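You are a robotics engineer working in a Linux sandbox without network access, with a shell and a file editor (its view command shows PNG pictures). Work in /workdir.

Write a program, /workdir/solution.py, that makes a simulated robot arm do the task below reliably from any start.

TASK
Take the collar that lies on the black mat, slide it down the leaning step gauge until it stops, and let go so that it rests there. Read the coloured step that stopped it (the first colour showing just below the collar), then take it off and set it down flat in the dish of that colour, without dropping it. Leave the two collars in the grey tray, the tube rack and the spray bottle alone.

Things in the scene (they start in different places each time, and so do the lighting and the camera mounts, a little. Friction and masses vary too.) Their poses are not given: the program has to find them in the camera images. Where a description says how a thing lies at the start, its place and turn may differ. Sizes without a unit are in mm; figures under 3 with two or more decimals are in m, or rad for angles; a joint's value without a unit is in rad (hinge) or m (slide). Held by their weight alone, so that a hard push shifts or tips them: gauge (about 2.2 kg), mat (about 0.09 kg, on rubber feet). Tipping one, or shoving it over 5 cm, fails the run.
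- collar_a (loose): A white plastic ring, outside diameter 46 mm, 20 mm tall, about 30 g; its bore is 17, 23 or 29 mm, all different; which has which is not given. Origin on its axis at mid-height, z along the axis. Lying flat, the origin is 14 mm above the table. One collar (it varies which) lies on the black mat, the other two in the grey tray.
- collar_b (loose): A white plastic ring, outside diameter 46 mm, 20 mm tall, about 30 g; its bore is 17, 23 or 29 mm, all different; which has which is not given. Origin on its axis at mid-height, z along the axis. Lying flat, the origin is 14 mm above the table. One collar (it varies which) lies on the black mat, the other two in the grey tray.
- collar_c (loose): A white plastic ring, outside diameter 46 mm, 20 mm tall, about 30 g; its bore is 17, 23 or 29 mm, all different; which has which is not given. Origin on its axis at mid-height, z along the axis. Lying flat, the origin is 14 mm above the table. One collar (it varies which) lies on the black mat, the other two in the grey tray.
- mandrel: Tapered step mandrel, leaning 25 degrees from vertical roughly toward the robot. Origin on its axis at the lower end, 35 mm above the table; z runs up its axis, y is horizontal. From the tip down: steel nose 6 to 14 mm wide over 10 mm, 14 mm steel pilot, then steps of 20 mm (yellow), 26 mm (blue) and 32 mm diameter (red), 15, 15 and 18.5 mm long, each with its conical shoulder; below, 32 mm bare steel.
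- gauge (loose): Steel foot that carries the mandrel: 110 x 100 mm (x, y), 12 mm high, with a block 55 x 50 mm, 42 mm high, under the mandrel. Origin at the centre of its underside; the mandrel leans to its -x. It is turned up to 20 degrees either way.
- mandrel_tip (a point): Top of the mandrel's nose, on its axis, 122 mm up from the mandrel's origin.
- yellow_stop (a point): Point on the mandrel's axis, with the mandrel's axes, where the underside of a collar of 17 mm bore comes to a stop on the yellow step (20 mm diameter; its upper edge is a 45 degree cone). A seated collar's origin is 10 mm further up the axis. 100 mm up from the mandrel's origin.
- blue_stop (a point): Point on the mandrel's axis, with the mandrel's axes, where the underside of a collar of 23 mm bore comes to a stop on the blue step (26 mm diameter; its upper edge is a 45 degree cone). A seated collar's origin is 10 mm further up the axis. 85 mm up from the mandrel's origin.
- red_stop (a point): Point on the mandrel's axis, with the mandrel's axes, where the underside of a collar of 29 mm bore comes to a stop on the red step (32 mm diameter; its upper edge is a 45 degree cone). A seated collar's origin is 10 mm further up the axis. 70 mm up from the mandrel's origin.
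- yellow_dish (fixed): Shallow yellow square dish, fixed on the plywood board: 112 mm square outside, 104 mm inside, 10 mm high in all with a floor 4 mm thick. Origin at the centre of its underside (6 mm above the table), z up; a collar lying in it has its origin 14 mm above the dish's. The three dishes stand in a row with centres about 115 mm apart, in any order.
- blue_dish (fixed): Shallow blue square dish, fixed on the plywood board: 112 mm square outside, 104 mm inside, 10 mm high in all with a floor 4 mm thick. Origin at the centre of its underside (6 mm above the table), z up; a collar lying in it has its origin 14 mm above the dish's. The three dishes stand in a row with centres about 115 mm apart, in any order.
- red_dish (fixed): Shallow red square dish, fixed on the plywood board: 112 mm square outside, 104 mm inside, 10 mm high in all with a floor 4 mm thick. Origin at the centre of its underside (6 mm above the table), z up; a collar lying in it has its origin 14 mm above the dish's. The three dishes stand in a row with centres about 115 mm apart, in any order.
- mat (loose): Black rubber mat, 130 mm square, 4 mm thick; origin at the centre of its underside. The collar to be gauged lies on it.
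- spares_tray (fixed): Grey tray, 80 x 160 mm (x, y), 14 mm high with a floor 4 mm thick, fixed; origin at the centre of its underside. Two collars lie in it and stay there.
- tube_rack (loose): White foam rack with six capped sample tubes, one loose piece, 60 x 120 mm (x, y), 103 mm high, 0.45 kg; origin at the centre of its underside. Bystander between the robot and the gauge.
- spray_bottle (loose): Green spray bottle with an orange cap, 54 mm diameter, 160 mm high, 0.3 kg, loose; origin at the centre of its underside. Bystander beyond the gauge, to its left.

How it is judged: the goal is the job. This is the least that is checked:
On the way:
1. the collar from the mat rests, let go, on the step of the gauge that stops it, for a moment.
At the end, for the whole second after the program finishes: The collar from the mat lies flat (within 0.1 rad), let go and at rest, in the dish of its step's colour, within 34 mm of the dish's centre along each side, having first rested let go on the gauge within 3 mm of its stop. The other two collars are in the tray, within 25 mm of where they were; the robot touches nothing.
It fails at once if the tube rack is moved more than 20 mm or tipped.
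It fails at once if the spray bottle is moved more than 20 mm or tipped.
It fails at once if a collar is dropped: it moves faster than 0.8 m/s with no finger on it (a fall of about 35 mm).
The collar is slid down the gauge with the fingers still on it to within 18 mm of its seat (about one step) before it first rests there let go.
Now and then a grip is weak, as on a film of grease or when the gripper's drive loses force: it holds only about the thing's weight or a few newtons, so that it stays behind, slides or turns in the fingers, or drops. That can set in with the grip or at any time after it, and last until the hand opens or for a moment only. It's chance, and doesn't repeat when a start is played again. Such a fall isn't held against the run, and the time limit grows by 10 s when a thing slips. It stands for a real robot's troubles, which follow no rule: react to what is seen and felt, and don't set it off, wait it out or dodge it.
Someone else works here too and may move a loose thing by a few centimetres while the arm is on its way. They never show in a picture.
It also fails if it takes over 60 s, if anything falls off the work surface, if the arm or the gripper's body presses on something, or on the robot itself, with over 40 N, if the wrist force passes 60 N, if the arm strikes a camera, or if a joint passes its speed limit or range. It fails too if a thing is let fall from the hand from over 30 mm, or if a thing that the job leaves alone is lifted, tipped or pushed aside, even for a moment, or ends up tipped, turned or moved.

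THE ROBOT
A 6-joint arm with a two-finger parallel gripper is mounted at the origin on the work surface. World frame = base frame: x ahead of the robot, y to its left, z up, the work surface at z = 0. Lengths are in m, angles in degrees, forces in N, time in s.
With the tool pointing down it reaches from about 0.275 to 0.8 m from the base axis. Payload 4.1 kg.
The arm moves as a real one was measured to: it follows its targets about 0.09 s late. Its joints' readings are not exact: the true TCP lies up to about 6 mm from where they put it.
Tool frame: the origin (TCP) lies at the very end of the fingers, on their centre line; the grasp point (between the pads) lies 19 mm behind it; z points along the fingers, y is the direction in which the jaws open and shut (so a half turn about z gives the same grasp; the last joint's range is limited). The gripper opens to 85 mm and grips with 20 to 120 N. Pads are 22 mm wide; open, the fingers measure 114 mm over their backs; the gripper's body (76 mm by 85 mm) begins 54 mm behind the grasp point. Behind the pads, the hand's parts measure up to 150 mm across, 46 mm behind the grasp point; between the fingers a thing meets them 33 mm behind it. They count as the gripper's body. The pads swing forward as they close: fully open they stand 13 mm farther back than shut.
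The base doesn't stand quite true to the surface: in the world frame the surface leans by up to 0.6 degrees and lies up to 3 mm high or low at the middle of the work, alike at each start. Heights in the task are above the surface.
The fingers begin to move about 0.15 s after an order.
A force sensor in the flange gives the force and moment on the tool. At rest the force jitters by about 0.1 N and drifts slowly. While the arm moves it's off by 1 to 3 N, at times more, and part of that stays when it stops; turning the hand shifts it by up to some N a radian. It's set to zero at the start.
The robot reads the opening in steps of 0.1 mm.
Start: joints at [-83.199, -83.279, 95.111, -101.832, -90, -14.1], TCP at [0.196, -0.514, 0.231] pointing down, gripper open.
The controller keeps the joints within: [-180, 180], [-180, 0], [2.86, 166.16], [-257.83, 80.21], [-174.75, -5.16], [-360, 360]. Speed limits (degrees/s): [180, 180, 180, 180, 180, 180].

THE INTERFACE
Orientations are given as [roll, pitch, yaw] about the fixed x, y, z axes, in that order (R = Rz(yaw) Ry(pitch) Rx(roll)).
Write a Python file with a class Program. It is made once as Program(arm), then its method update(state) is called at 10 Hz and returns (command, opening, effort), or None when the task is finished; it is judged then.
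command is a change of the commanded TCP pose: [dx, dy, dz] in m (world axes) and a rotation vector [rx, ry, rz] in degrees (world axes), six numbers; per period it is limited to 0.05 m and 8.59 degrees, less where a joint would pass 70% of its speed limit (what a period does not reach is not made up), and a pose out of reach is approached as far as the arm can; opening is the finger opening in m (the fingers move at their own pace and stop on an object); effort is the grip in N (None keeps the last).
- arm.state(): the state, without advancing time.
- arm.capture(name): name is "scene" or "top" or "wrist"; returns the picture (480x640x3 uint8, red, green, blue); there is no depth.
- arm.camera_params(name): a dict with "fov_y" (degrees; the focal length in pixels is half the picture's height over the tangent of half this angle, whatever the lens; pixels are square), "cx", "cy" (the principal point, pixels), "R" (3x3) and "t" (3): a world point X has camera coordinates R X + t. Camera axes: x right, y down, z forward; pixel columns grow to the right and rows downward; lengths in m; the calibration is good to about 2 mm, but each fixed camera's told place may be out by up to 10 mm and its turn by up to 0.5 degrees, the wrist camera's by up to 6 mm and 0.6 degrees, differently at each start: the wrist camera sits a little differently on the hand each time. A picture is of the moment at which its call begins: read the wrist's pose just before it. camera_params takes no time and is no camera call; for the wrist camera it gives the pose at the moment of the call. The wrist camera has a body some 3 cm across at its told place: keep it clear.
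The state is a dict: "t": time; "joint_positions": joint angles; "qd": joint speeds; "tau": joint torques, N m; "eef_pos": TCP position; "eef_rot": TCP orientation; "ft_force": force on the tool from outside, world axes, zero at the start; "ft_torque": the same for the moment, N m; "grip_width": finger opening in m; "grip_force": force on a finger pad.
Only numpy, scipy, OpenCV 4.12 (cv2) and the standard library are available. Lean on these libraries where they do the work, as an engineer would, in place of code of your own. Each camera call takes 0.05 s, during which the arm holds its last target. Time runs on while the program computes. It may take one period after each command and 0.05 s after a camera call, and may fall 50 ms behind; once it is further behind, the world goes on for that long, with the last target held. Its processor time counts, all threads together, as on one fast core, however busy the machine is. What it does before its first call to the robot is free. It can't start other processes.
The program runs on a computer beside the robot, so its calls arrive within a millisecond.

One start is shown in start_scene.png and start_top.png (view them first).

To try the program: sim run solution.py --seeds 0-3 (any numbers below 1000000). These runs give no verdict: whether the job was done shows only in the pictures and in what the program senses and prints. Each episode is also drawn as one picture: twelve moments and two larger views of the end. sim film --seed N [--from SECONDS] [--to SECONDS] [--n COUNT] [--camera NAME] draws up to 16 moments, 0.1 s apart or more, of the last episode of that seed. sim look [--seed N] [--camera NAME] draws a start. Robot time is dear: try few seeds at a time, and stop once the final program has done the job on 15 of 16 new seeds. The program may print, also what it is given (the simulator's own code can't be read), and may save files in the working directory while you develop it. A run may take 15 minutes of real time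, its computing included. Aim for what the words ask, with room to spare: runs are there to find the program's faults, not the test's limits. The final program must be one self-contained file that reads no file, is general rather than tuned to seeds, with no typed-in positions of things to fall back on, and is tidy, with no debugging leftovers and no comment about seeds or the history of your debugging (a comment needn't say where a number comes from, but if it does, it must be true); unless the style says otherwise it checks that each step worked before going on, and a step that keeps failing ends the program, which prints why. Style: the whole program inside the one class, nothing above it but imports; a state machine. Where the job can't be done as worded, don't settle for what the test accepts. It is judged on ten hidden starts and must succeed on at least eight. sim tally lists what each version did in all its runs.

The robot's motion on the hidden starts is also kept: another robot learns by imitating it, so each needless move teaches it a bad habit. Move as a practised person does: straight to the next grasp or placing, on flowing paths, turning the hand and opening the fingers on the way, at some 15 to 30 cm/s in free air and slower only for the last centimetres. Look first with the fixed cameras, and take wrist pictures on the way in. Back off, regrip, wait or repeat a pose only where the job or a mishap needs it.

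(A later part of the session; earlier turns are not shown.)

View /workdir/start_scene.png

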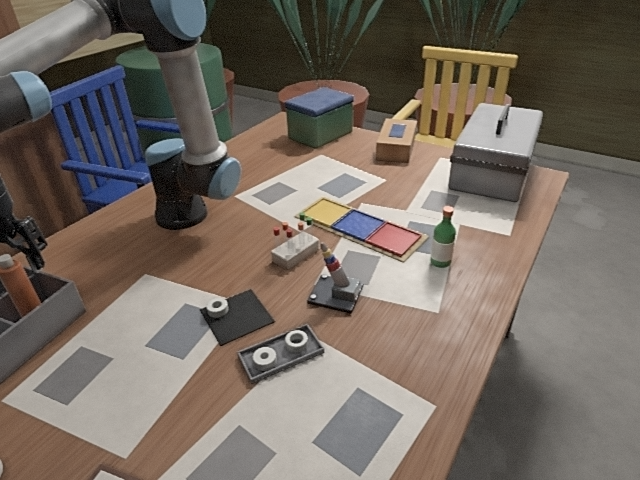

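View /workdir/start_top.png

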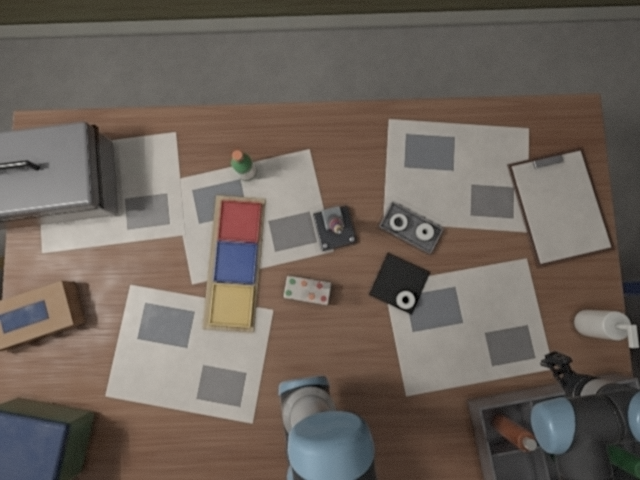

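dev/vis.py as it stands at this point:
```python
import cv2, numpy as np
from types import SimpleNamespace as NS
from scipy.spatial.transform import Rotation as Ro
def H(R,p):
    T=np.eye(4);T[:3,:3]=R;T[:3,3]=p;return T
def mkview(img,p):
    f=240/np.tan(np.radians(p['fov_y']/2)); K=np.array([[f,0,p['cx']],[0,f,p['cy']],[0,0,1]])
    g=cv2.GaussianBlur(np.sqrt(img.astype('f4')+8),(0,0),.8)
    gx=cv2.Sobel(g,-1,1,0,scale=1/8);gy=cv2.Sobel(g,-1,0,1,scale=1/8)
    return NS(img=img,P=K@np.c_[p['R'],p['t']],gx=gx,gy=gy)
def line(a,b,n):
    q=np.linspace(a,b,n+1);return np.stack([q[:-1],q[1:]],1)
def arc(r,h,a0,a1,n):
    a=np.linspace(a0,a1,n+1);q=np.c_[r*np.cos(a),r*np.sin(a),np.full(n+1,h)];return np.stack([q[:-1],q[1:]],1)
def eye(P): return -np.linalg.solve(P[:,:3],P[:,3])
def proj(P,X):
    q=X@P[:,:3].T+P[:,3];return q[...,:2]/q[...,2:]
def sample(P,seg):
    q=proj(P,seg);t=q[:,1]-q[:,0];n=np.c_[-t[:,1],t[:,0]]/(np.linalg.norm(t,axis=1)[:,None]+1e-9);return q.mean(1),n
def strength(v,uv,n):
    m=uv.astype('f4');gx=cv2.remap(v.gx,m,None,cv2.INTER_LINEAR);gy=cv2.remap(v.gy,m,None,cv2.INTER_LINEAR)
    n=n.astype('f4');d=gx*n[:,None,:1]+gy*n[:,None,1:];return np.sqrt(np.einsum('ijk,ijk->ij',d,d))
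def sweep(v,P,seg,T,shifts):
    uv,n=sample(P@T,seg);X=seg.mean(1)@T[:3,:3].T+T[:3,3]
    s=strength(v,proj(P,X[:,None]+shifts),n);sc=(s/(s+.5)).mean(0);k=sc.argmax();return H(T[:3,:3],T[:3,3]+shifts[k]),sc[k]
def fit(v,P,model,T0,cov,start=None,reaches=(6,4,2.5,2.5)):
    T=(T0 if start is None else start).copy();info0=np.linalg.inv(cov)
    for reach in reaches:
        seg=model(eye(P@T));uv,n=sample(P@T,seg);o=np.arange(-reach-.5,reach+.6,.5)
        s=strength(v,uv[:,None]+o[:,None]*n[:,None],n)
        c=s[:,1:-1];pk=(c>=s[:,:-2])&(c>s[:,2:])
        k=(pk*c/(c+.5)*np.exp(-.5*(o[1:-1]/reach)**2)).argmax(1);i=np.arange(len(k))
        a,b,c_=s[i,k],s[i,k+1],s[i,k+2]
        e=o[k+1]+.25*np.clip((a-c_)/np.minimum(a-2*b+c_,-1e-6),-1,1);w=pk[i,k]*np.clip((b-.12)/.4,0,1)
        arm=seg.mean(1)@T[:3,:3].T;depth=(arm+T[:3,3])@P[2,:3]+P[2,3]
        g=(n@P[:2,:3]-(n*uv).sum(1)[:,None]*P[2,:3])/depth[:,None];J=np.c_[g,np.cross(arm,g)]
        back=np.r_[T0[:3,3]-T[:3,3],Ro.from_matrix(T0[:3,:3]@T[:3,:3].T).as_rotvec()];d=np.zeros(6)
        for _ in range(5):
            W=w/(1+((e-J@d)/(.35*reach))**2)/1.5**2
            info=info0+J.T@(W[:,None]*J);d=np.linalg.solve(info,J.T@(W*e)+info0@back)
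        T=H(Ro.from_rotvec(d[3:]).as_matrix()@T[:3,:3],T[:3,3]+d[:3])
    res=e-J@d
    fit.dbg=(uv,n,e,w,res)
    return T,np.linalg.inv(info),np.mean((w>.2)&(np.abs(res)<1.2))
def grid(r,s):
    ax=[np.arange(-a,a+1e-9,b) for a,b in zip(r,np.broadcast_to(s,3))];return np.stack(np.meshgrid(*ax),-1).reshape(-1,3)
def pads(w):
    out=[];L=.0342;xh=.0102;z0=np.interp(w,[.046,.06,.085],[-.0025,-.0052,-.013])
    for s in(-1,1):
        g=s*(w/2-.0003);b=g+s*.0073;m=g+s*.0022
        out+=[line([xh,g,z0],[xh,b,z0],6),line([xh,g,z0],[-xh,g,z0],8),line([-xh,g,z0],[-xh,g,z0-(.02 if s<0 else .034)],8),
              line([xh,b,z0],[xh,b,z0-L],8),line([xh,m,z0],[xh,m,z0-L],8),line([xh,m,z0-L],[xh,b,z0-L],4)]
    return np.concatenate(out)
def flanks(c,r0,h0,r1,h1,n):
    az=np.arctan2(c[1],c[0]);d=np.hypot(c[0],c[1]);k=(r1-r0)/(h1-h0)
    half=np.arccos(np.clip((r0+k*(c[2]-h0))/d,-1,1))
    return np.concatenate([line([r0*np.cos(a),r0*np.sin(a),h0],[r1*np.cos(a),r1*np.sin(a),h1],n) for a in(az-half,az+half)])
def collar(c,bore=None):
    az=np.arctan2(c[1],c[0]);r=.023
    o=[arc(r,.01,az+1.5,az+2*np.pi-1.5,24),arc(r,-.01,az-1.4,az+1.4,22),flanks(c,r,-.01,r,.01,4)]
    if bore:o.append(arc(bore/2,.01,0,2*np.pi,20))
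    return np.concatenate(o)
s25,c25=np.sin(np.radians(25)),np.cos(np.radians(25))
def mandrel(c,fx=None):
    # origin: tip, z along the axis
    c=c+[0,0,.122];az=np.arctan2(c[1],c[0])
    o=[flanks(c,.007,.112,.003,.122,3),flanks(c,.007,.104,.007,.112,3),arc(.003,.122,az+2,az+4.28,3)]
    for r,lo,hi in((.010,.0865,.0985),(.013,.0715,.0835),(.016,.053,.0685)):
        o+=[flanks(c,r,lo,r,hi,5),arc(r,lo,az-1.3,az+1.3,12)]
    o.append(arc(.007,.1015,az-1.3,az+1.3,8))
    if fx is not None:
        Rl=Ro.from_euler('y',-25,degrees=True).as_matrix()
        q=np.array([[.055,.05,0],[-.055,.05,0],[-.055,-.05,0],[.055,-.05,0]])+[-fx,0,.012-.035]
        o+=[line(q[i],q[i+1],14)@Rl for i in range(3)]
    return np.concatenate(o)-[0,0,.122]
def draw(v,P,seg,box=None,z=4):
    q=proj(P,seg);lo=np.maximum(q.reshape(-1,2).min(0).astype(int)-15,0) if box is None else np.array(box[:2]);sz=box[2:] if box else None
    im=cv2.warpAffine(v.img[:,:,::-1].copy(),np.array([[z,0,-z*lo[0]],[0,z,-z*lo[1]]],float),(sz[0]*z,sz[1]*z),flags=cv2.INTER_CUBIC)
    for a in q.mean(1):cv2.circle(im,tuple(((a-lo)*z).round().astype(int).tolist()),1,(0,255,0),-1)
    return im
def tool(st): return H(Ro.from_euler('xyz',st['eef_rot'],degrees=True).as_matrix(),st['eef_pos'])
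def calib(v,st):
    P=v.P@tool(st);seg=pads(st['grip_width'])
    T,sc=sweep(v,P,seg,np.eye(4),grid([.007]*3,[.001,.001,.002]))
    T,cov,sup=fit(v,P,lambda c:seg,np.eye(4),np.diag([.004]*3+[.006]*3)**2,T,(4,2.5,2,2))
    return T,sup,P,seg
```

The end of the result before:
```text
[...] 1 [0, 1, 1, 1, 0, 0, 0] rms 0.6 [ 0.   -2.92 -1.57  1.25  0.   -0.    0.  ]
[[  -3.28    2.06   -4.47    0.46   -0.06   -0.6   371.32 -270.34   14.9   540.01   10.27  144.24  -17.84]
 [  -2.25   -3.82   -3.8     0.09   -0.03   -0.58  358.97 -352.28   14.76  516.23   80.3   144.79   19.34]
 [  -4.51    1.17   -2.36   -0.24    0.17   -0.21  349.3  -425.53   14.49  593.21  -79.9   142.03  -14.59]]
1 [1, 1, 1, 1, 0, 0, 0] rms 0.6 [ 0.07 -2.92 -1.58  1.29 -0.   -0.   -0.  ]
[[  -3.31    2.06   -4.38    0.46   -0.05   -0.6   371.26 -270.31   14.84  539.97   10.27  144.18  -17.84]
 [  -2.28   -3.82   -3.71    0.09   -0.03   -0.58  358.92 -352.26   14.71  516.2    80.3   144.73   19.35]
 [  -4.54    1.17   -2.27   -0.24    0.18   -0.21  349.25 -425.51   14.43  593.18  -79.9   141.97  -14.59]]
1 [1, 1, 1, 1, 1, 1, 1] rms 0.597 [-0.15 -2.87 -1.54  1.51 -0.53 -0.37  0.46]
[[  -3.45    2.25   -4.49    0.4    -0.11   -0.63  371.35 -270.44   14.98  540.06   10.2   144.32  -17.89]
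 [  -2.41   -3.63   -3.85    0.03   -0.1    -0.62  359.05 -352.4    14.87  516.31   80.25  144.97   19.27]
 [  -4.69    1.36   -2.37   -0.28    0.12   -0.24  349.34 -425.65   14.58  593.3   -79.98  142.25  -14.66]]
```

```bash
cd /workdir; cat > solution.py <<'E'
from types import SimpleNamespace

import cv2
import numpy as np
from scipy.interpolate import BPoly
from scipy.spatial.distance import cdist
from scipy.spatial.transform import Rotation


class Program:
    """Gauges the collar from the mat on the step mandrel and puts it in the matching dish.

    A state machine: each state is a generator that yields one command per period and returns
    the next state. The fixed cameras give the layout; on the way in, the wrist camera refines
    it by fitting outlines to picture edges. Poses are 4x4 matrices; lengths are in metres.
    """

    DT = 0.1
    UP = np.array([0.0, 0.0, 1.0])
    WORK_AREA = np.array([[0.22, -0.56], [0.90, 0.48]])

    # Collar, and where it sits in the tool frame when gripped as meant.
    BORES = {"yellow": 0.017, "blue": 0.023, "red": 0.029}
    HALF_HEIGHT = 0.010
    GRIPPED = np.array([[1, 0, 0, 0], [0, -1, 0, 0], [0, 0, -1, -0.007], [0, 0, 0, 1.0]])

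    # The gauge frame has its origin at the mandrel's tip and z up the axis.
    LEAN = 25.0
    TIP_HEIGHT = 0.1456
    FOOT_FROM_TIP = 0.031
    SEATS = {"yellow": -0.022, "blue": -0.037, "red": -0.052}
    STEPS = {  # radius, lower end and upper end of the cylindrical part
        "yellow": (0.010, -0.0355, -0.0235),
        "blue": (0.013, -0.0505, -0.0385),
        "red": (0.016, -0.0690, -0.0535),
    }
    ENTRY = 0.004  # the collar's underside above the tip where sliding begins

    DISH_FLOOR = 0.010

    # Spheres (x, y, z, radius) in the tool frame that cover fingers, body and camera.
    HAND = np.array([
        [0, 0, -0.007, 0.023], [0, 0.035, -0.02, 0.018], [0, -0.035, -0.02, 0.018],
        [0, 0.05, -0.065, 0.027], [0, -0.05, -0.065, 0.027], [0, 0, -0.115, 0.048],
        [0.077, -0.024, -0.143, 0.025]])
    MARGIN = 0.04

    WIDE, OPEN, EFFORT = 0.085, 0.068, 35.0
    SPEED, ACCELERATION, TURN_RATE = 0.30, 0.7, np.radians(70)
    TOUCH = 4.5  # N
    TRIES = 4

    def __init__(self, arm):
        cv2.setNumThreads(1)
        self.arm = arm
        self.state = self.target = None
        self.opening = self.WIDE
        self.speed = 0.0
        self.forces = []
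        self.failures = {}
        self.mount = self._belief(np.eye(4), [4, 4, 4], [0.35, 0.35, 0.35])
        self.collar = self.held = self.gauge = None
        self.dishes, self.spares, self.bystanders = {}, None, []
        self.pick_place = None
        self.size = None    # the step that the bore, as seen, should stop on
        self.colour = None  # the step that did stop it
        self.slid = False
        self.step = self._survey()

    def update(self, state):
        self.state = state
        self.forces = self.forces[-2:] + [np.array(state["ft_force"])]
        if self.target is None:
            self.target = self._tool(state)
        while self.step is not None:
            try:
                return next(self.step)
            except StopIteration as end:
                self.step = end.value() if end.value else None
        return None

    # ------------------------------------------------------------------ states

    def _survey(self):
        """Find the layout with the fixed cameras and calibrate the wrist camera."""
        top, scene = self._look("top"), self._look("scene")
        self.first_views = {"top": top, "scene": scene}
        if not (self._survey_collars(top) and self._survey_gauge(top, scene)
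                and self._survey_dishes(top)):
            yield from self._wait(0.2)
            return self._retry("the collars, gauge and dishes were not all found", self._survey)
        self._survey_bystanders(top)
        return self._reach

    def _reach(self):
        """Bring the open fingers round the collar, following it with the wrist camera."""
        on_gauge = self._on_gauge(self.collar.pose)
        yaw = self._yaw(self.gauge.pose) if on_gauge else self._free_yaw(self.collar.pose)

        def goal():
            pose = self.collar.pose
            return self._hand_for(self._upright(pose[:3, 3], pose[:3, 2], yaw), self.GRIPPED)

        route = self._route(goal(), last=0.025, end_speed=0.0)
        for tick in self._ticks(route):
            if tick % 3 == 0 and route.left > 0.008:
                view = self._look("wrist")
                if self.opening == self.WIDE and self._calibrate(view) and tick >= 6:
                    self.opening = self.OPEN
                self._track_collar(view, 0.05)
            yield self._follow(route, goal(), self._fresh(self.collar) and self.mount.seen > 0)
            if route.stuck:
                return self._retry("the collar is not where it was seen", self._search)
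            if route.left < route.last and self._pressed() > 12:
                yield from self._nudge(-self.target[:3, 2] * 0.03)
                return self._retry("the fingers met something on the way in", self._search)
        return self._grip

    def _grip(self):
        """Close on the collar and check that it is between the fingers."""
        self.opening = 0.0
        yield from self._fingers_settle()
        if not self._holding():
            return self._retry("the fingers closed without the collar", self._search)
        seen = np.linalg.inv(self._tool(self.state)) @ self.collar.pose
        self.held = self._belief(self.GRIPPED.copy(), [1.5, 0.5, 1.5], [1, 2, 1])
        self.held.pose[[0, 2], 3] = seen[[0, 2], 3]
        if self._on_gauge(self.collar.pose):
            return self._withdraw
        if self.pick_place is None:
            self.pick_place = self.collar.pose[:3, 3].copy()
        return self._deliver if self.colour else self._carry

    def _carry(self):
        """Carry the collar to just above the mandrel's tip, in line with its axis."""
        def goal():
            return self._hand_for(self._along(self.ENTRY), self.held.pose)

        route = self._route(goal(), last=0.018, end_speed=0.04)
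        for tick in self._ticks(route):
            if not self._holding():
                return self._retry("the collar left the fingers", self._search)
            if tick % 3 == 2 and route.left > 0.004:
                view = self._look("wrist")
                self._track_held(view)
                if not self._held_well():
                    return self._retry("the collar shifted in the fingers", self._put_back)
                self._track_gauge(view)
            yield self._follow(route, goal(), self._fresh(self.gauge) and self._fresh(self.held))
            if route.stuck:
                if not self._fresh(self.held):
                    return self._retry("the collar is not seen in the fingers", self._put_back)
                self._survey_gauge(self._look("top"), self._look("scene"))
                return self._retry("the gauge is not where it was seen", self._carry)
        return self._slide

    def _slide(self):
        """Slide the collar down, giving way to side forces, until the gauge stops it."""
        axis, seat = self.gauge.pose[:3, 2], self.SEATS[self.size]
        rest = np.mean(self.forces, axis=0)
        blocked = 0
        while blocked < 2:
            height = self._height(self.target @ self.held.pose)
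            self.slid |= self._height(self._tool(self.state) @ self.held.pose) < seat + 0.012
            if not self._holding():
                return self._retry("the collar left the fingers", self._search)
            if height < seat - 0.005:
                break
            force = self.forces[-1] - rest
            blocked = blocked + 1 if force @ axis > self.TOUCH else 0
            speed = 0.0 if blocked else np.clip(4 * (height - seat - 0.001), 0.008, 0.05)
            yield self._shift(self._give_way(force, axis) - axis * speed * self.DT)
        self._track_held(self._look("wrist"))
        height = self._height(self._tool(self.state) @ self.held.pose)
        if min(abs(height - stop) for stop in self.SEATS.values()) > 0.005:
            return self._retry("the collar did not stop on a step", self._withdraw)
        self.slid = True
        self.collar = self._belief(self._along(height), [2, 2, 2], [4, 4, 1])
        return self._read

    def _read(self):
        """Let the collar rest on the gauge and read the step that carries it."""
        self.opening = self.OPEN
        yield from self._fingers_settle()
        yield from self._wait(0.5)
        found = self._track_collar(self._look("wrist"), 0.01)
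        colour = self._colour_below_collar(self._look("scene"))
        yield from self._wait(0.2)
        if not found:
            return self._retry("the collar is not seen on the gauge", self._search)
        height = self._height(self.collar.pose)
        step = min(self.SEATS, key=lambda name: abs(self.SEATS[name] - height))
        print(f"colour below the collar: {colour}; by height: {step}; by bore: {self.size}")
        if abs(self.SEATS[step] - height) < 0.003 and step in (colour, self.size):
            self.colour = step
        elif not self._retry("the collar does not rest on its step", self._grip):
            return None
        offset = (np.linalg.inv(self.target) @ self.collar.pose)[:3, 3] - self.GRIPPED[:3, 3]
        return self._grip if np.linalg.norm(offset) < 0.004 else self._reach

    def _withdraw(self):
        """Draw the collar up the axis until it is clear of the tip."""
        axis = self.gauge.pose[:3, 2]
        rest = self.forces[-1]
        speed, caught = 0.0, 0
        while self._height(self.target @ self.held.pose) < 0.008:
            if not self._holding():
                return self._retry("the collar stayed on the gauge", self._search)
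            force = self.forces[-1] - rest
            if force @ axis < -10:
                speed, caught = -0.005, caught + 1
                if caught > 10:
                    return self._retry("the collar sticks on the gauge", self._search)
            else:
                speed = min(speed + 0.025, 0.08)
            yield self._shift(self._give_way(force, axis) + axis * speed * self.DT)
        return self._deliver if self.colour else self._carry

    def _deliver(self):
        """Set the collar down in the middle of the dish of its colour."""
        def place():
            return np.append(self.dishes[self.colour], self.DISH_FLOOR + self.HALF_HEIGHT)

        return (yield from self._set_down(place, self._track_dish, self._leave))

    def _put_back(self):
        """Set a badly held collar down where it was picked up, to grip it afresh."""
        return (yield from self._set_down(lambda: self.pick_place, None, self._search))

    def _leave(self):
        """Lift the hand away and check that the collar lies flat in the dish."""
        yield from self._nudge(self.UP * 0.07)
        if not self._track_collar(self._look("wrist"), 0.03):
            return self._retry("the collar is not seen in the dish", self._search)
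        pose = self.collar.pose
        if np.linalg.norm(pose[:2, 3] - self.dishes[self.colour]) > 0.028 or pose[2, 2] < 0.995:
            return self._retry("the collar does not lie flat in mid dish", self._reach)
        print(f"done: the collar lies in the {self.colour} dish")
        return None

    def _search(self):
        """After a mishap, open the hand and find the collar again."""
        self.opening = self.OPEN
        yield from self._fingers_settle()
        return None

    # ------------------------------------------------------------------ parts of states

    def _set_down(self, place, track, then):
        """Carry the collar to a place, lower it level until it is borne, and let go."""
        hover = 0.007
        yaw = self._free_yaw(self._pose(np.eye(3), place()))

        def goal():
            pose = self._upright(place() + hover * self.UP, self.UP, yaw)
            return self._hand_for(pose, self.held.pose)

        route = self._route(goal(), last=0.015, end_speed=0.025)
        for tick in self._ticks(route):
            if not self._holding():
                return self._retry("the collar left the fingers", self._search)
            if tick % 3 == 2 and route.left > 0.01:
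                view = self._look("wrist")
                self._track_held(view)
                if track:
                    track(view)
            yield self._follow(route, goal(), True)
        rest = np.mean(self.forces, axis=0)
        floor = self.target[2, 3] - hover - 0.009
        while (self.forces[-1] - rest)[2] < self.TOUCH and self.target[2, 3] > floor:
            if not self._holding():
                break
            yield self._shift(-self.UP * 0.012 * self.DT)
        self.collar = self._belief(self._tool(self.state) @ self.held.pose, [4, 4, 4], [4, 4, 1])
        self.opening = self.OPEN
        yield self._command(self._tool(self.state))
        yield from self._fingers_settle()
        return then

    def _retry(self, why, state):
        """Go to a state that mends a failed step, or end if that step keeps failing."""
        self.failures[why] = self.failures.get(why, 0) + 1
        if self.failures[why] >= self.TRIES:
            print(f"giving up: {why}")
            return None
        print(f"{self.state['t']:.1f} s: {why}")
        return state

    def _wait(self, seconds):
        for _ in range(round(seconds / self.DT)):
            yield self._command(self.target)

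    def _fingers_settle(self):
        yield from self._wait(0.3)
        for _ in range(12):
            width = self.state["grip_width"]
            if abs(width - self.opening) < 0.003:
                return
            yield self._command(self.target)
            if abs(self.state["grip_width"] - width) < 0.0005:
                return

    def _holding(self):
        return 0.042 < self.state["grip_width"] < 0.049

    def _held_well(self):
        pose = self.held.pose
        off = pose[:3, 3] - self.GRIPPED[:3, 3]
        return abs(off[0]) < 0.008 and -0.003 < off[2] < 0.008 and -pose[2, 2] > np.cos(0.2)

    def _pressed(self):
        return np.linalg.norm(self.forces[-1] - self.forces[0])

    def _fresh(self, belief):
        return self.state["t"] - belief.seen < 0.8

    @staticmethod
    def _give_way(force, axis):
        """A small step with the part of a force that acts across the axis."""
        side = force - (force @ axis) * axis
        size = np.linalg.norm(side) + 1e-9
        return side / size * np.clip((size - 2.0) * 5e-5, 0.0, 0.0008)

    # ------------------------------------------------------------------ poses

    @staticmethod
    def _pose(rotation, position):
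        pose = np.eye(4)
        pose[:3, :3], pose[:3, 3] = rotation, position
        return pose

    def _tool(self, state):
        rotation = Rotation.from_euler("xyz", state["eef_rot"], degrees=True)
        return self._pose(rotation.as_matrix(), state["eef_pos"])

    def _upright(self, position, axis, yaw):
        """The pose with z along an axis and x as near as it can be to a heading."""
        y = np.cross(axis, [np.cos(yaw), np.sin(yaw), 0.0])
        y /= np.linalg.norm(y)
        return self._pose(np.column_stack([np.cross(y, axis), y, axis]), position)

    def _gauge_pose(self, xy, yaw):
        rotation = Rotation.from_euler("yz", [-np.radians(self.LEAN), yaw])
        return self._pose(rotation.as_matrix(), [*xy, self.TIP_HEIGHT])

    @staticmethod
    def _yaw(pose):
        return np.arctan2(-pose[0, 1], pose[1, 1])

    @staticmethod
    def _hand_for(collar, in_hand):
        return collar @ np.linalg.inv(in_hand)

    def _along(self, height):
        """The pose of a collar on the mandrel's axis with its underside at a height."""
        return self.gauge.pose @ self._pose(np.eye(3), [0, 0, height + self.HALF_HEIGHT])

    def _height(self, collar):
        return (np.linalg.inv(self.gauge.pose) @ collar)[2, 3] - self.HALF_HEIGHT

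    def _on_gauge(self, collar):
        x, y, z = (np.linalg.inv(self.gauge.pose) @ collar)[:3, 3]
        return np.hypot(x, y) < 0.012 and -0.06 < z < 0.015

    @staticmethod
    def _difference(a, b):
        """The shift and rotation vector that lead from pose b to pose a."""
        turn = Rotation.from_matrix(a[:3, :3] @ b[:3, :3].T).as_rotvec()
        return np.concatenate([a[:3, 3] - b[:3, 3], turn])

    def _moved(self, pose, change):
        rotation = Rotation.from_rotvec(change[3:]).as_matrix() @ pose[:3, :3]
        return self._pose(rotation, pose[:3, 3] + change[:3])

    # ------------------------------------------------------------------ motion

    def _command(self, pose):
        change = self._difference(pose, self.target)
        self.target, self.speed = pose, np.linalg.norm(change[:3]) / self.DT
        return np.concatenate([change[:3], np.degrees(change[3:])]), self.opening, self.EFFORT

    def _shift(self, step):
        return self._command(self._pose(self.target[:3, :3], self.target[:3, 3] + step))

    def _nudge(self, shift):
        """A short straight move that starts and ends gently."""
        count = int(3 + np.linalg.norm(shift) / 0.02)
        for share in np.diff(self._ease(np.linspace(0, 1, count + 1))):
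            yield self._shift(shift * share)

    @staticmethod
    def _ease(share):
        share = np.clip(share, 0, 1)
        return share * share * (3 - 2 * share)

    def _clearance(self, positions, rotations):
        """For each hand pose, the gap to the tall things, each taken as upright cylinders."""
        mandrel = [[*(self.gauge.pose @ [0, 0, z, 1])[:3], radius]
                   for z, radius in ((0, 0.008), (-0.035, 0.016), (-0.07, 0.02), (-0.11, 0.035))]
        things = np.array(self.bystanders + mandrel)
        centres = positions[:, None] + np.einsum("nij,kj->nki", rotations, self.HAND[:, :3])
        radii = self.HAND[:, 3, None]
        beside = np.linalg.norm(centres[:, :, None, :2] - things[:, :2], axis=3) - things[:, 3]
        above = centres[:, :, None, 2] - things[:, 2]
        return np.maximum(beside - radii, 2 * (above - radii)).min(axis=(1, 2))

    def _free_yaw(self, collar):
        """The hand's heading at a collar: little wrist turn, but room beside the tall things."""
        here, there = self.target[:3, 3], collar[:3, 3]
        bearing = np.arctan2(there[1], there[0])
        heading = np.arctan2(self.target[1, 0], self.target[0, 0])
        easiest = heading + bearing - np.arctan2(here[1], here[0])
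        yaws = bearing + np.radians(np.arange(-100, 101, 5))
        hands = np.array([self._hand_for(self._upright(there, collar[:3, 2], yaw), self.GRIPPED)
                          for yaw in yaws])
        room = np.minimum(self._clearance(hands[:, :3, 3], hands[:, :3, :3]), self.MARGIN)
        return yaws[np.argmin(np.abs(yaws - easiest) - 60 * room)]

    def _route(self, goal, last, end_speed):
        """Plan the flattest safe arc to a pose, ending with a straight run along the fingers."""
        start, end = self.target[:3, 3], goal[:3, 3]
        leave, arrive = -self.target[:3, 2], -goal[:3, 2]
        span = np.linalg.norm(np.cross(end - start, arrive))
        if span < 0.008:
            last = np.clip((start - end) @ arrive, 0.0005, last)
        gate = end + arrive * last
        turn = self._difference(goal, self.target)[3:]
        best = None
        for lift in np.arange(0.0, 0.13, 0.02):
            bow = min(0.3 * span, 0.05) + lift
            high = start[2] > 0.2
            first = start + ((gate - start) * [0.3, 0.3, 0] if high else
                             leave * (bow + 0.8 * max(gate[2] - start[2], 0)))
            second = gate + arrive * (bow + 0.4 * max(start[2] - gate[2], 0))
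            arc = BPoly(np.array([start, first, second, gate])[:, None], [0, 1])
            points = np.vstack([arc(np.linspace(0, 1, 60)), np.linspace(gate, end, 11)[1:]])
            steps = np.linalg.norm(np.diff(points, axis=0), axis=1) + 1e-9
            run = np.append(0, np.cumsum(steps))
            turned = self._ease((run / run[59] - 0.05) / 0.8)
            rotations = Rotation.from_rotvec(turned[:, None] * turn).as_matrix()
            room = self._clearance(points, rotations @ self.target[:3, :3])
            wanted = np.minimum(self.MARGIN, np.minimum(room[0] + 0.3 * run,
                                                        room[-1] + 0.3 * (run[-1] - run)))
            lack = max((wanted - room).max(), 0.003)
            if best is None or lack < best[0] - 0.002:
                best = lack, points, steps, run, turned
        _, points, steps, run, turned = best

        heading = np.diff(points, axis=0) / steps[:, None]
        bend = np.linalg.norm(np.gradient(heading, axis=0), axis=1) / steps
        spin = np.diff(turned) * np.linalg.norm(turn) / steps
        middle = run[:-1] + steps / 2
        limit = np.minimum(np.sqrt(self.ACCELERATION / (bend + 1e-6)), self.SPEED)
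        limit = np.maximum(np.minimum(limit, self.TURN_RATE / (spin + 1e-6)), 0.002)
        limit[59:] = np.minimum(limit[59:], 0.07)
        squares = np.concatenate([[self.speed], limit, [end_speed]]) ** 2
        apart = np.abs(middle[:, None] - np.concatenate([[0], middle, run[-1:]]))
        speeds = np.sqrt((squares + 2 * self.ACCELERATION * apart).min(axis=1))
        times = np.append(0, np.cumsum(steps / speeds))
        return SimpleNamespace(
            start=self.target, goal=goal, times=times, gate_time=times[59], last=last,
            table=np.column_stack([points - start, turned[:, None] * turn, run[-1] - run]),
            clock=0.0, left=run[-1], correction=np.zeros(6), waited=0, stuck=False)

    @staticmethod
    def _ticks(route):
        tick = 0
        while route.clock < route.times[-1]:
            yield tick
            tick += 1

    def _follow(self, route, goal, sure):
        """One period along a route, bending it to the goal as now known.

        The straight run at the end is made only when the goal is sure and lined up.
        """
        error = self._difference(goal, route.goal) - route.correction
        size = max(np.linalg.norm(error[:3]) / 0.025, np.linalg.norm(error[3:]) / 0.12, 1.0)
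        route.correction += 0.5 * error / size
        if sure and np.linalg.norm(error[:3]) < 0.006:
            route.clock += self.DT
        else:
            ahead = route.gate_time - route.clock
            route.clock += np.clip(0.5 * ahead, -self.DT, self.DT)
            route.waited += ahead < self.DT
            route.stuck = route.waited > 15
        row = np.array([np.interp(route.clock, route.times, column) for column in route.table.T])
        route.left = row[6]
        return self._command(self._moved(self._moved(route.start, row[:6]), route.correction))

    # ------------------------------------------------------------------ pictures

    def _look(self, name):
        """Take a picture, with its gradients and its projection from world coordinates."""
        state, camera = self.arm.state(), self.arm.camera_params(name)
        image = self.arm.capture(name)
        focal = image.shape[0] / 2 / np.tan(np.radians(camera["fov_y"]) / 2)
        lens = np.array([[focal, 0, camera["cx"]], [0, focal, camera["cy"]], [0, 0, 1]])
        image = image.astype(np.float32)
        soft = cv2.GaussianBlur(cv2.sqrt(image + 8), (0, 0), 0.8)
        view = SimpleNamespace(
            image=image, tool=self._tool(state), width=state["grip_width"], time=state["t"],
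            world=lens @ np.column_stack([camera["R"], camera["t"]]),
            gx=cv2.Sobel(soft, -1, 1, 0, scale=0.125), gy=cv2.Sobel(soft, -1, 0, 1, scale=0.125))
        if name == "wrist":
            view.told = view.world @ view.tool
            self._remount(view)
        return view

    def _remount(self, view):
        view.hand = view.told @ self.mount.pose
        view.world = view.hand @ np.linalg.inv(view.tool)

    @staticmethod
    def _project(camera, points):
        pixels = points @ camera[:, :3].T + camera[:, 3]
        return pixels[..., :2] / np.maximum(pixels[..., 2:], 1e-3)

    @staticmethod
    def _eye(camera):
        return -np.linalg.solve(camera[:, :3], camera[:, 3])

    @staticmethod
    def _sample(image, pixels):
        return cv2.remap(image, pixels.astype(np.float32), None, cv2.INTER_LINEAR)

    @staticmethod
    def _plan_view(view, low, high, z, step):
        """The picture as a map of a level plane: columns along x, rows along y."""
        plane = np.array([[step, 0, low[0]], [0, step, low[1]], [0, 0, z], [0, 0, 1]])
        size = tuple(int(n) for n in np.round((high - low) / step))
        return cv2.warpPerspective(view.image, view.world @ plane, size,
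                                   flags=cv2.INTER_LINEAR | cv2.WARP_INVERSE_MAP)

    @staticmethod
    def _tint(pixels, colour):
        """How strongly pixels show a colour, whatever their brightness."""
        r, g, b = np.moveaxis(pixels, -1, 0)
        if colour == "yellow":
            excess = np.minimum(r, g) - b - 0.5 * np.abs(r - g)
        elif colour == "red":
            excess = r - g - np.abs(g - b)
        elif colour == "blue":
            excess = b - np.maximum(r, g)
        else:
            excess = g - np.maximum(r, b)
        return excess / (r + g + b + 30)

    @staticmethod
    def _grid(reach, step):
        axes = [np.arange(-int(r / step), int(r / step) + 1) * step for r in reach]
        return np.stack(np.meshgrid(*axes), axis=-1).reshape(-1, 3)

    def _blobs(self, view, colour, level, z, low, high, step):
        """Centre and side lengths of each patch of a colour in a level plane, largest first."""
        mask = self._tint(self._plan_view(view, low, high, z, step), colour) > level
        outlines, _ = cv2.findContours(mask.astype(np.uint8), cv2.RETR_EXTERNAL,
                                       cv2.CHAIN_APPROX_SIMPLE)
        boxes = map(cv2.minAreaRect, sorted(outlines, key=cv2.contourArea, reverse=True))
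        return [(low + step * np.array(centre), step * np.array(sides))
                for centre, sides, _ in boxes]

    # ------------------------------------------------------------------ outlines
    # An outline is an array of short segments (n, 2, 3) in the thing's own frame.

    @staticmethod
    def _line(a, b, count):
        points = np.linspace(a, b, count + 1)
        return np.stack([points[:-1], points[1:]], axis=1)

    @staticmethod
    def _arc(radius, z, middle, half_angle, count):
        angles = middle + np.linspace(-half_angle, half_angle, count + 1)
        points = np.column_stack([radius * np.cos(angles), radius * np.sin(angles),
                                  np.full(count + 1, z)])
        return np.stack([points[:-1], points[1:]], axis=1)

    def _flanks(self, eye, r0, z0, r1, z1, count):
        """The two silhouette lines of a cone or cylinder round the z axis."""
        radius_at_eye = r0 + (r1 - r0) * (eye[2] - z0) / (z1 - z0)
        half = np.arccos(np.clip(radius_at_eye / np.hypot(eye[0], eye[1]), -1, 1))
        return np.concatenate([
            self._line([r0 * np.cos(a), r0 * np.sin(a), z0], [r1 * np.cos(a), r1 * np.sin(a), z1],
                       count) for a in np.arctan2(eye[1], eye[0]) + np.array([-half, half])])

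    def _pad_outline(self, width):
        """Edges of the wide open finger pads in the tool frame, as measured in wrist pictures."""
        x, tip, root, lines = 0.0102, -0.013, -0.0472, []
        for side, visible in ((-1, 0.020), (1, 0.034)):
            face, plate, back = side * (width / 2 + np.array([-0.0003, 0.0019, 0.0070]))
            lines += [self._line([x, face, tip], [x, back, tip], 6),
                      self._line([x, face, tip], [-x, face, tip], 8),
                      self._line([-x, face, tip], [-x, face, tip - visible], 8),
                      self._line([x, back, tip], [x, back, root], 8),
                      self._line([x, plate, tip], [x, plate, root], 8),
                      self._line([x, plate, root], [x, back, root], 4)]
        return np.concatenate(lines)

    def _collar_outline(self, eye):
        """The collar's edges; bevels and facets make it look a little under size."""
        radius, half, near = 0.0224, 0.0097, np.arctan2(eye[1], eye[0])
        parts = [self._arc(radius, half, near + np.pi, 1.65, 22),
                 self._arc(radius, -half, near, 1.35, 20),
                 self._arc(radius, half, near, 1.1, 8),
                 self._flanks(eye, radius, -half, radius, half, 3)]
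        if self.size:
            parts.append(self._bore_outline(self.size))
        return np.concatenate(parts)

    def _bore_outline(self, size):
        return self._arc(self.BORES[size] / 2, self.HALF_HEIGHT, 0, np.pi, 20)

    def _foot_outline(self, eye):
        """The silhouette of the gauge's foot, in the gauge frame."""
        to_level = self._gauge_pose([0, 0], 0)
        eye = (to_level @ [*eye, 1])[:3] - [self.FOOT_FROM_TIP, 0, 0]
        corners = np.array([[1, 1, 0], [-1, 1, 0], [-1, -1, 0], [1, -1, 0]]) * [0.0545, 0.0495, 0]
        lines = []
        for a, b in zip(corners, np.roll(corners, -1, axis=0)):
            faces_eye = (eye - a) @ (a + b) > 0
            shift = [self.FOOT_FROM_TIP, 0, (0.001 if faces_eye else 0.011) - self.TIP_HEIGHT]
            lines.append(self._line(a + shift, b + shift, 8))
        return np.concatenate(lines) @ to_level[:3, :3]

    def _gauge_outline(self, eye):
        near = np.arctan2(eye[1], eye[0])
        parts = [self._flanks(eye, 0.0068, -0.010, 0.003, 0.0, 3),
                 self._flanks(eye, 0.0068, -0.018, 0.0068, -0.010, 2),
                 self._arc(0.0068, -0.0205, near, 1.3, 8), self._foot_outline(eye)]
        for radius, low, high in self.STEPS.values():
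            radius -= 0.0002
            parts += [self._flanks(eye, radius, low, radius, high, 4),
                      self._arc(radius, low, near, 1.3, 12)]
        return np.concatenate(parts)

    # ------------------------------------------------------------------ fitting outlines

    @staticmethod
    def _spread(millimetres, degrees):
        return np.diag(np.append(np.array(millimetres) / 1000, np.radians(degrees)) ** 2)

    def _belief(self, pose, millimetres, degrees):
        return SimpleNamespace(pose=pose, spread=self._spread(millimetres, degrees), seen=-np.inf)

    def _normals(self, camera, outline):
        ends = self._project(camera, outline)
        normals = (ends[:, 1] - ends[:, 0])[:, ::-1] * [-1, 1]
        return ends.mean(axis=1), normals / (np.linalg.norm(normals, axis=1)[:, None] + 1e-9)

    def _contrast(self, view, pixels, normals):
        """Edge strength across each segment, at a row of pixels per segment."""
        normals = normals.astype(np.float32)[:, None]
        slope = (self._sample(view.gx, pixels) * normals[..., :1]
                 + self._sample(view.gy, pixels) * normals[..., 1:])
        return np.sqrt(np.einsum("ijk,ijk->ij", slope, slope))

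    def _sweep(self, view, camera, model, poses, shifts):
        """Score and pose of the best match of an outline over some poses and shifts."""
        best = -1.0, None
        for pose in poses:
            placed = camera @ pose
            outline = model(self._eye(placed))
            _, normals = self._normals(placed, outline)
            rays = ((outline.mean(axis=1) @ placed[:, :3].T + placed[:, 3]).astype(np.float32)
                    .T[:, :, None] + (camera[:, :3] @ shifts.T).astype(np.float32)[:, None])
            contrast = self._contrast(view, cv2.merge(list(rays[:2] / rays[2])), normals)
            scores = (contrast / (contrast + 0.5)).mean(axis=0)
            if scores.max() > best[0]:
                best = scores.max(), self._pose(pose[:3, :3], pose[:3, 3] + shifts[scores.argmax()])
        return best

    def _fit(self, view, camera, model, pose, prior, spread):
        """Robustly fit an outline to the nearest edges, from a start pose and with a prior.

        Returns the pose, its covariance and the share of the outline that lies on edges.
        """
        known = np.linalg.inv(spread)
        for reach in (4.0, 2.5, 2.5):
            outline = model(self._eye(camera @ pose))
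            pixels, normals = self._normals(camera @ pose, outline)
            offsets = np.arange(-reach - 0.5, reach + 0.6, 0.5)
            profile = self._contrast(view, pixels[:, None] + offsets[:, None] * normals[:, None],
                                     normals)
            inner = profile[:, 1:-1]
            peaks = (inner >= profile[:, :-2]) & (inner > profile[:, 2:])
            merit = peaks * inner / (inner + 0.5) * np.exp(-0.5 * (offsets[1:-1] / reach) ** 2)
            rows, at = np.arange(len(pixels)), merit.argmax(axis=1)
            before, peak, after = (profile[rows, at + k] for k in range(3))
            curve = np.minimum(before - 2 * peak + after, -1e-6)
            gaps = offsets[at + 1] + 0.25 * np.clip((before - after) / curve, -1, 1)
            trust = peaks[rows, at] * np.clip((peak - 0.12) / 0.4, 0, 1)

            levers = outline.mean(axis=1) @ pose[:3, :3].T
            depths = (levers + pose[:3, 3]) @ camera[2, :3] + camera[2, 3]
            across = (normals * pixels).sum(axis=1)[:, None]
            slopes = (normals @ camera[:2, :3] - across * camera[2, :3]) / depths[:, None]
            jacobian = np.hstack([slopes, np.cross(levers, slopes)])
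            pull, change = known @ self._difference(prior, pose), np.zeros(6)
            for _ in range(4):
                misfit = (gaps - jacobian @ change) / (0.35 * reach)
                weights = trust / (1 + misfit ** 2) / 1.5 ** 2
                information = known + jacobian.T @ (weights[:, None] * jacobian)
                change = np.linalg.solve(information, jacobian.T @ (weights * gaps) + pull)
            pose = self._moved(pose, change)
        support = np.mean((trust > 0.2) & (np.abs(gaps - jacobian @ change) < 1.2))
        return pose, np.linalg.inv(information), support

    def _refine(self, belief, view, camera, model, start, loose, drift, needed):
        """Update a belief from a picture: merge a fit that agrees, start anew if it does not."""
        pose, spread, support = self._fit(view, camera, model, start, start, loose)
        if support < needed:
            return False
        jump = self._difference(pose, belief.pose)
        if jump @ np.linalg.solve(spread + belief.spread + drift, jump) < 20:
            pose, spread, _ = self._fit(view, camera, model, pose, belief.pose,
                                        belief.spread + drift)
        belief.pose, belief.spread, belief.seen = pose, spread, view.time
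        return True

    # ------------------------------------------------------------------ fixed cameras

    def _survey_collars(self, top):
        """Of three white rings, the mat's is the one apart and on the darkest ground."""
        step, (low, high) = 0.002, self.WORK_AREA
        white = self._plan_view(top, low, high, 0.024, step).min(axis=2)
        radii = step * np.hypot(*np.mgrid[-18:19, -18:19])

        def ring(inner, outer):
            kernel = ((radii >= inner) & (radii <= outer)).astype(np.float32)
            return cv2.filter2D(white, -1, kernel / kernel.sum())

        ground = ring(0.027, 0.034)
        match = ring(0.015, 0.021) - np.maximum(ground, ring(0, 0.006))
        places, costs = [], []
        for _ in range(3):
            _, score, _, (column, row) = cv2.minMaxLoc(match)
            if score < 40:
                return False
            places.append(low + step * np.array([column, row]))
            costs.append(ground[row, column])
            cv2.circle(match, (column, row), 20, 0, -1)
        pairs = [np.delete(places, k, axis=0) for k in range(3)]
        pick = np.argmin([cost + 1000 * np.linalg.norm(a - b) for cost, (a, b) in zip(costs, pairs)])
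        self.spares = pairs[pick]
        self.collar = self._belief(self._pose(np.eye(3), [*places[pick], 0.014]),
                                   [15, 15, 5], [0.5, 0.5, 1])
        return True

    def _step_spots(self, view, pose):
        """For each step, a point on the side of it that faces the camera."""
        toward = self._eye(view.world @ pose)[:2]
        toward /= np.linalg.norm(toward)
        return {name: (pose @ [*(radius * toward), (low + high) / 2 + 0.001, 1])[:3]
                for name, (radius, low, high) in self.STEPS.items()}

    def _find_steps(self, view, pose, reach, step):
        """Score and gauge pose at which yellow, blue and red show one above the other."""
        shifts = self._grid([*reach, 0], step)
        soft = cv2.blur(view.image, (3, 3))
        tints = [self._tint(self._sample(soft, self._project(view.world, spot + shifts)
                                         .reshape(-1, len(np.unique(shifts[:, 0])), 2)), name)
                 for name, spot in self._step_spots(view, pose).items()]
        scores = cv2.blur(np.min(tints, axis=0), (2, 2)).ravel()
        return scores.max(), self._pose(pose[:3, :3], pose[:3, 3] + shifts[scores.argmax()])

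    def _survey_gauge(self, top, scene):
        """The coloured steps show from the side; the foot's place and turn show from above."""
        low, high = self.WORK_AREA
        score, pose = self._find_steps(scene, self._gauge_pose((low + high) / 2, 0),
                                       (high - low) / 2, 0.004)
        if score < 0.02:
            return False
        axis_point = (pose @ [0, 0, -0.045, 1])[:2]
        poses = [self._gauge_pose(axis_point - 0.019 * np.array([np.cos(yaw), np.sin(yaw)]), yaw)
                 for yaw in np.radians(np.arange(-24, 25, 4))]
        score, best = self._sweep(top, top.world, self._foot_outline, poses,
                                  self._grid([0.04, 0.04, 0], 0.003))
        self.gauge = self._belief(best if score > 0.3 else pose, [20, 20, 5], [0.5, 0.5, 10])
        return True

    def _survey_dishes(self, top):
        step, (low, high) = 0.004, self.WORK_AREA
        plan = self._plan_view(top, low, high, 0.012, step)
        for colour in self.BORES:
            cover = cv2.blur(np.clip(self._tint(plan, colour), 0, 0.15), (27, 27))
            _, score, _, place = cv2.minMaxLoc(cover)
            if score < 0.03:
                return False
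            self.dishes[colour] = low + step * np.array(place)
        return True

    def _survey_bystanders(self, top):
        """The bottle is the large green patch; the rack shows by its green and red caps."""
        def patches(colour, level):
            return self._blobs(top, colour, level, 0.1, *self.WORK_AREA, 0.002)

        green = patches("green", 0.04)
        bottles = [centre for centre, sides in green if sides.min() > 0.03]
        caps = [centre for centre, sides in green if 0.006 < sides.min() <= 0.03]
        if caps:
            caps += [centre for centre, sides in patches("red", 0.1)
                     if 0.006 < sides.min() and sides.max() < 0.04
                     and cdist([centre], caps).min() < 0.11]
        self.bystanders = ([[*centre, 0.160, 0.035] for centre in bottles]
                           + [[*centre, 0.103, 0.030] for centre in caps])

    def _colour_below_collar(self, scene):
        """Go up the steps from the red one; the last that shows is the one under the collar."""
        spots = self._step_spots(scene, self.gauge.pose)
        pixels = {name: self._project(scene.world, spot) for name, spot in spots.items()}
        window = self._grid([12, 12, 0], 1.0)[None, :, :2]
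        redness = self._tint(self._sample(cv2.blur(scene.image, (5, 5)), pixels["red"] + window),
                             "red")
        if redness.max() < 0.05:
            return None
        shift = window[0, redness[0] > 0.8 * redness.max()].mean(axis=0)
        colour = "red"
        for name in ("blue", "yellow"):
            patch = pixels[name] + shift + self._grid([2, 2, 0], 1.0)[None, :, :2]
            if np.sort(self._tint(self._sample(scene.image, patch), name)[0])[-4] < 0.04:
                break
            colour = name
        return colour

    # ------------------------------------------------------------------ wrist camera

    def _calibrate(self, view):
        """Find how the camera sits on the hand from where it sees the open pads."""
        outline = self._pad_outline(min(view.width, self.WIDE))
        _, start = self._sweep(view, view.told, lambda eye: outline, [np.eye(4)],
                               self._grid([0.008, 0.007, 0.009], 0.00125))
        pose, _, support = self._fit(view, view.told, lambda eye: outline, start, np.eye(4),
                                     self.mount.spread)
        if support > getattr(self.mount, "support", 0.6):
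            self.mount.pose, self.mount.support, self.mount.seen = pose, support, view.time
            self._remount(view)
        return self.mount.seen > 0

    def _in_sight(self, view, point, border):
        column, row = self._project(view.world, point)
        return border < column < 640 - border and border < row < 390

    def _track_collar(self, view, reach):
        """Follow the collar while it is not held."""
        pose = self.collar.pose
        if not self._in_sight(view, pose[:3, 3], 30):
            return False
        distance = np.linalg.norm(self._eye(view.world) - pose[:3, 3])
        shifts = self._grid([reach, reach, 0], distance / 200)
        shifts = shifts[cdist(pose[:2, 3] + shifts[:, :2], self.spares).min(axis=1) > 0.035]
        _, start = self._sweep(view, view.world, self._collar_outline, [pose], shifts)
        if not self._refine(self.collar, view, view.world, self._collar_outline, start,
                            self._spread([10, 10, 6], [3, 3, 1]),
                            self._spread([0.7] * 3, [0.2] * 3), 0.55):
            return False
        if self.size is None:
            scores = {size: self._sweep(view, view.world, lambda eye: self._bore_outline(size),
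                                        [self.collar.pose], np.zeros((1, 3)))[0]
                      for size in self.BORES}
            self.size = max(scores, key=scores.get)
        return True

    def _track_held(self, view):
        """Follow the collar in the fingers, where it can slide and turn about the jaw axis."""
        _, start = self._sweep(view, view.hand, self._collar_outline, [self.held.pose],
                               self._grid([0.008, 0, 0.008], 0.001))
        found = self._refine(self.held, view, view.hand, self._collar_outline, start,
                             self._spread([5, 1, 5], [1, 10, 1]),
                             self._spread([0.2] * 3, [0.3] * 3), 0.5)
        rims = np.concatenate([self._arc(0.025, z, 0, np.pi, 16)[:, 0] for z in (-0.011, 0.011)])
        cover = cv2.convexHull(self._project(view.hand @ self.held.pose, rims).astype(np.int32))
        for gradient in (view.gx, view.gy):
            cv2.fillConvexPoly(gradient, cover, (0, 0, 0))
        return found

    def _track_gauge(self, view):
        score, pose = self._find_steps(view, self.gauge.pose, (0.07, 0.07), 0.002)
        if score < 0.04:
            pose = self.gauge.pose
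        if not self._in_sight(view, pose[:3, 3], 40):
            return False
        poses = [self._moved(pose, np.array([0, -0.019 * turn, 0, 0, 0, turn]))
                 for turn in np.radians([0, -6, 6])]
        _, start = self._sweep(view, view.world, self._gauge_outline, poses,
                               self._grid([0.007, 0.007, 0], 0.001))
        return self._refine(self.gauge, view, view.world, self._gauge_outline, start,
                            self._spread([10, 10, 6], [0.5, 0.5, 10]),
                            self._spread([0.5] * 3, [0.1, 0.1, 0.3]), 0.45)

    def _track_dish(self, view):
        """Take the dish's centre from a picture that shows the whole of it."""
        centre = self.dishes[self.colour]
        for place, sides in self._blobs(view, self.colour, 0.06, 0.014, centre - 0.1,
                                        centre + 0.1, 0.001)[:1]:
            if np.all(np.abs(sides - 0.112) < 0.007):
                self.dishes[self.colour] = place
E
cat > dev/wrap.py <<'E'


_Base = Program
import pickle as _pk, os as _os, time as _tm
np.set_printoptions(precision=1, suppress=True, linewidth=170)
class _Arm:
    def __init__(s, arm, owner): s.a, s.o = arm, owner
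    def state(s): return s.a.state()
    def camera_params(s, n): return s.a.camera_params(n)
    def capture(s, n):
        st, p = s.a.state(), s.a.camera_params(n); im = s.a.capture(n)
        s.o.pics.append((n + ':' + s.o.step.__name__, st, p, im)); return im
class Program(_Base):
    HOOK = None
    def __init__(s, arm):
        s.pics, s.log, s.txt = [], [], []; s.name = None
        super().__init__(_Arm(arm, s))
    def note(s, *a): s.txt.append('%.2f ' % s.state['t'] + ' '.join(str(x) for x in a))
    def _fit(s, *a):
        r = super()._fit(*a); s.sup.append(round(r[2], 2)); return r
    sup = []
    def _refine(s, b, *a):
        s.sup = []; r = super()._refine(b, *a)
        n = 'collar' if b is s.collar else 'held' if b is s.held else 'gauge'
        ax = b.pose[:3, 2]
        s.note('  ', n, r, [float(x) for x in s.sup], b.pose[:3, 3] * 1e3, 'ax', np.degrees(np.arcsin(ax[:2])), 'sd', np.sqrt(np.diag(b.spread))[:3] * 1e3, ('yaw %.1f' % np.degrees(s._yaw(b.pose))) if n == 'gauge' else '')
        return r
    def _track_dish(s, v):
        super()._track_dish(v); s.note('   dish', s.dishes[s.colour] * 1e3)
    def update(s, st):
        t = _tm.process_time()
        try:
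            if s.HOOK: s.HOOK(st)
            r = super().update(st)
        except Exception:
            import traceback; traceback.print_exc(); print(traceback.format_exc()); r = None
        t = _tm.process_time() - t
        n = s.step.__name__ if s.step else 'end'
        if n != s.name: s.name = n; s.note('STATE', n)
        s.log.append((st, s.target.copy(), n, t, s.gauge.pose.copy() if s.gauge else None, s.held.pose.copy() if s.held else None))
        if r is None or st['t'] > 58:
            key = '%04d_%04d' % tuple(abs(s.pics[0][2]['t'][:2] * 1e4) % 1e4)
            info = dict(mount=s.mount.pose, by=s.bystanders, txt=s.txt, size=s.size)
            _pk.dump((s.log, s.pics, info), open('/workdir/data/r_%s.pkl' % key, 'wb'))
            open('/workdir/data/r_%s.txt' % key, 'w').write('\n'.join(s.txt) + '\n')
            print('key', key, 'max cpu %.3f' % max(l[3] for l in s.log[1:]), ' '.join(x.split()[0] + x.split()[2] for x in s.txt if 'STATE' in x))
        return r
E
cat > dev/run.sh <<'E'
cat solution.py dev/wrap.py $2 > dev/w_sol.py; sim run dev/w_sol.py --seeds $1
E
sh dev/run.sh 0; cat data/r_*.txt
```

```text
seed 0: ran (14.4 s)
  peaks (forces smoothed over 0.04 s; joint_speed as a share of its limit): {'wrist_N': 14.9, 'joint_speed': 0.27}
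  printed:
    colour below the collar: red; by height: blue; by bore: blue
    done: the collar lies in the blue dish
    key 0435_5590 max cpu 0.063 0.00_reach 2.45_grip 2.95_carry 5.25_slide 6.95_read 8.10_grip 8.60_withdraw 9.30_deliver 12.45_leave 13.05end
seed 0 drawn, picture: /workdir/pics/film_16_0.png
1 run
0.00    collar True [1.0, 1.0] [ 370.  -268.    12.8] ax [-0. -0.] sd [1.  2.4 2.8] 
0.00 STATE _reach
0.45    collar True [0.96, 0.99] [ 370.3 -267.7   12.3] ax [-0.1 -0.2] sd [0.7 1.8 2.1] 
0.80    collar True [0.97, 0.97] [ 370.5 -268.3   12.4] ax [-0.1 -0.2] sd [0.4 1.1 1.7] 
1.15    collar True [0.95, 0.95] [ 370.8 -269.2   12.9] ax [-0.1 -0.2] sd [0.2 0.6 1.3] 
1.50    collar True [0.93, 0.93] [ 371.2 -269.7   13.2] ax [ 0.  -0.2] sd [0.3 0.3 1. ] 
1.85    collar True [0.89, 0.91] [ 371.6 -270.    13.2] ax [ 0.3 -0.2] sd [0.3 0.2 0.7] 
2.20    collar True [0.87, 0.87] [ 371.6 -270.    13. ] ax [ 0.6 -0.2] sd [0.3 0.2 0.5] 
2.45 STATE _grip
2.95 STATE _carry
3.15    held True [0.8, 0.8] [-0.5 -0.  -5.8] ax [ 1.2 -0.7] sd [0.3 0.2 0.5] 
3.50    held True [0.78, 0.78] [-0.6 -0.  -5.7] ax [ 1.1 -1. ] sd [0.2 0.1 0.4] 
3.85    held True [0.74, 0.75] [-0.6 -0.  -5.6] ax [ 1.2 -0.9] sd [0.2 0.1 0.3] 
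4.20    held True [0.75, 0.7] [-0.6  0.  -5.5] ax [ 1.3 -0.9] sd [0.2 0.1 0.3] 
4.20    gauge True [0.82, 0.82] [540.5  12.8 140.5] ax [-23.2   7.8] sd [0.5 0.7 1.3] yaw -18.4
4.55    held True [0.71, 0.7] [-0.6  0.1 -5.5] ax [ 1.4 -1. ] sd [0.2 0.1 0.3] 
4.55    gauge True [0.85, 0.83] [540.8  10.8 142.3] ax [-23.3   7.8] sd [0.3 0.3 0.9] yaw -18.6
4.90    held True [0.74, 0.74] [-0.6  0.1 -5.5] ax [ 1.4 -1. ] sd [0.2 0.1 0.3] 
4.90    gauge True [0.75, 0.74] [541.2  10.4 142.6] ax [-23.3   7.8] sd [0.2 0.2 0.8] yaw -18.6
5.25 STATE _slide
6.95    held True [0.67, 0.67] [-0.6  0.2 -5.5] ax [ 1.7 -1. ] sd [0.2 0.1 0.3] 
6.95 STATE _read
7.80    collar True [0.68, 0.68] [551.4   6.8 117.3] ax [-24.8   7.8] sd [0.1 0.2 0.6] 
8.10 STATE _grip
8.60 STATE _withdraw
9.30 STATE _deliver
9.50    held True [0.8, 0.79] [-1.2  0.1 -6.4] ax [-0.4 -0.2] sd [0.3 0.2 0.5] 
9.50    dish [432. 292.]
9.85    held True [0.79, 0.79] [-1.2  0.2 -6.4] ax [-0.3 -0.5] sd [0.3 0.1 0.4] 
9.85    dish [432. 292.]
10.20    held True [0.7, 0.68] [-1.2  0.1 -6.3] ax [-0.2 -0.7] sd [0.2 0.1 0.3] 
10.20    dish [423.9 293.2]
10.55    held True [0.76, 0.74] [-1.2  0.1 -6.4] ax [-0.2 -0.9] sd [0.2 0.1 0.3] 
10.55    dish [424.  293.9]
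10.90    held True [0.8, 0.79] [-1.2  0.2 -6.4] ax [-0.2 -1.1] sd [0.2 0.1 0.3] 
10.90    dish [424.  293.7]
12.45 STATE _leave
13.05    collar True [0.92, 0.92] [424.8 294.5  19.1] ax [1.9 0.4] sd [0.4 0.3 1. ] 
13.05 STATE end
```

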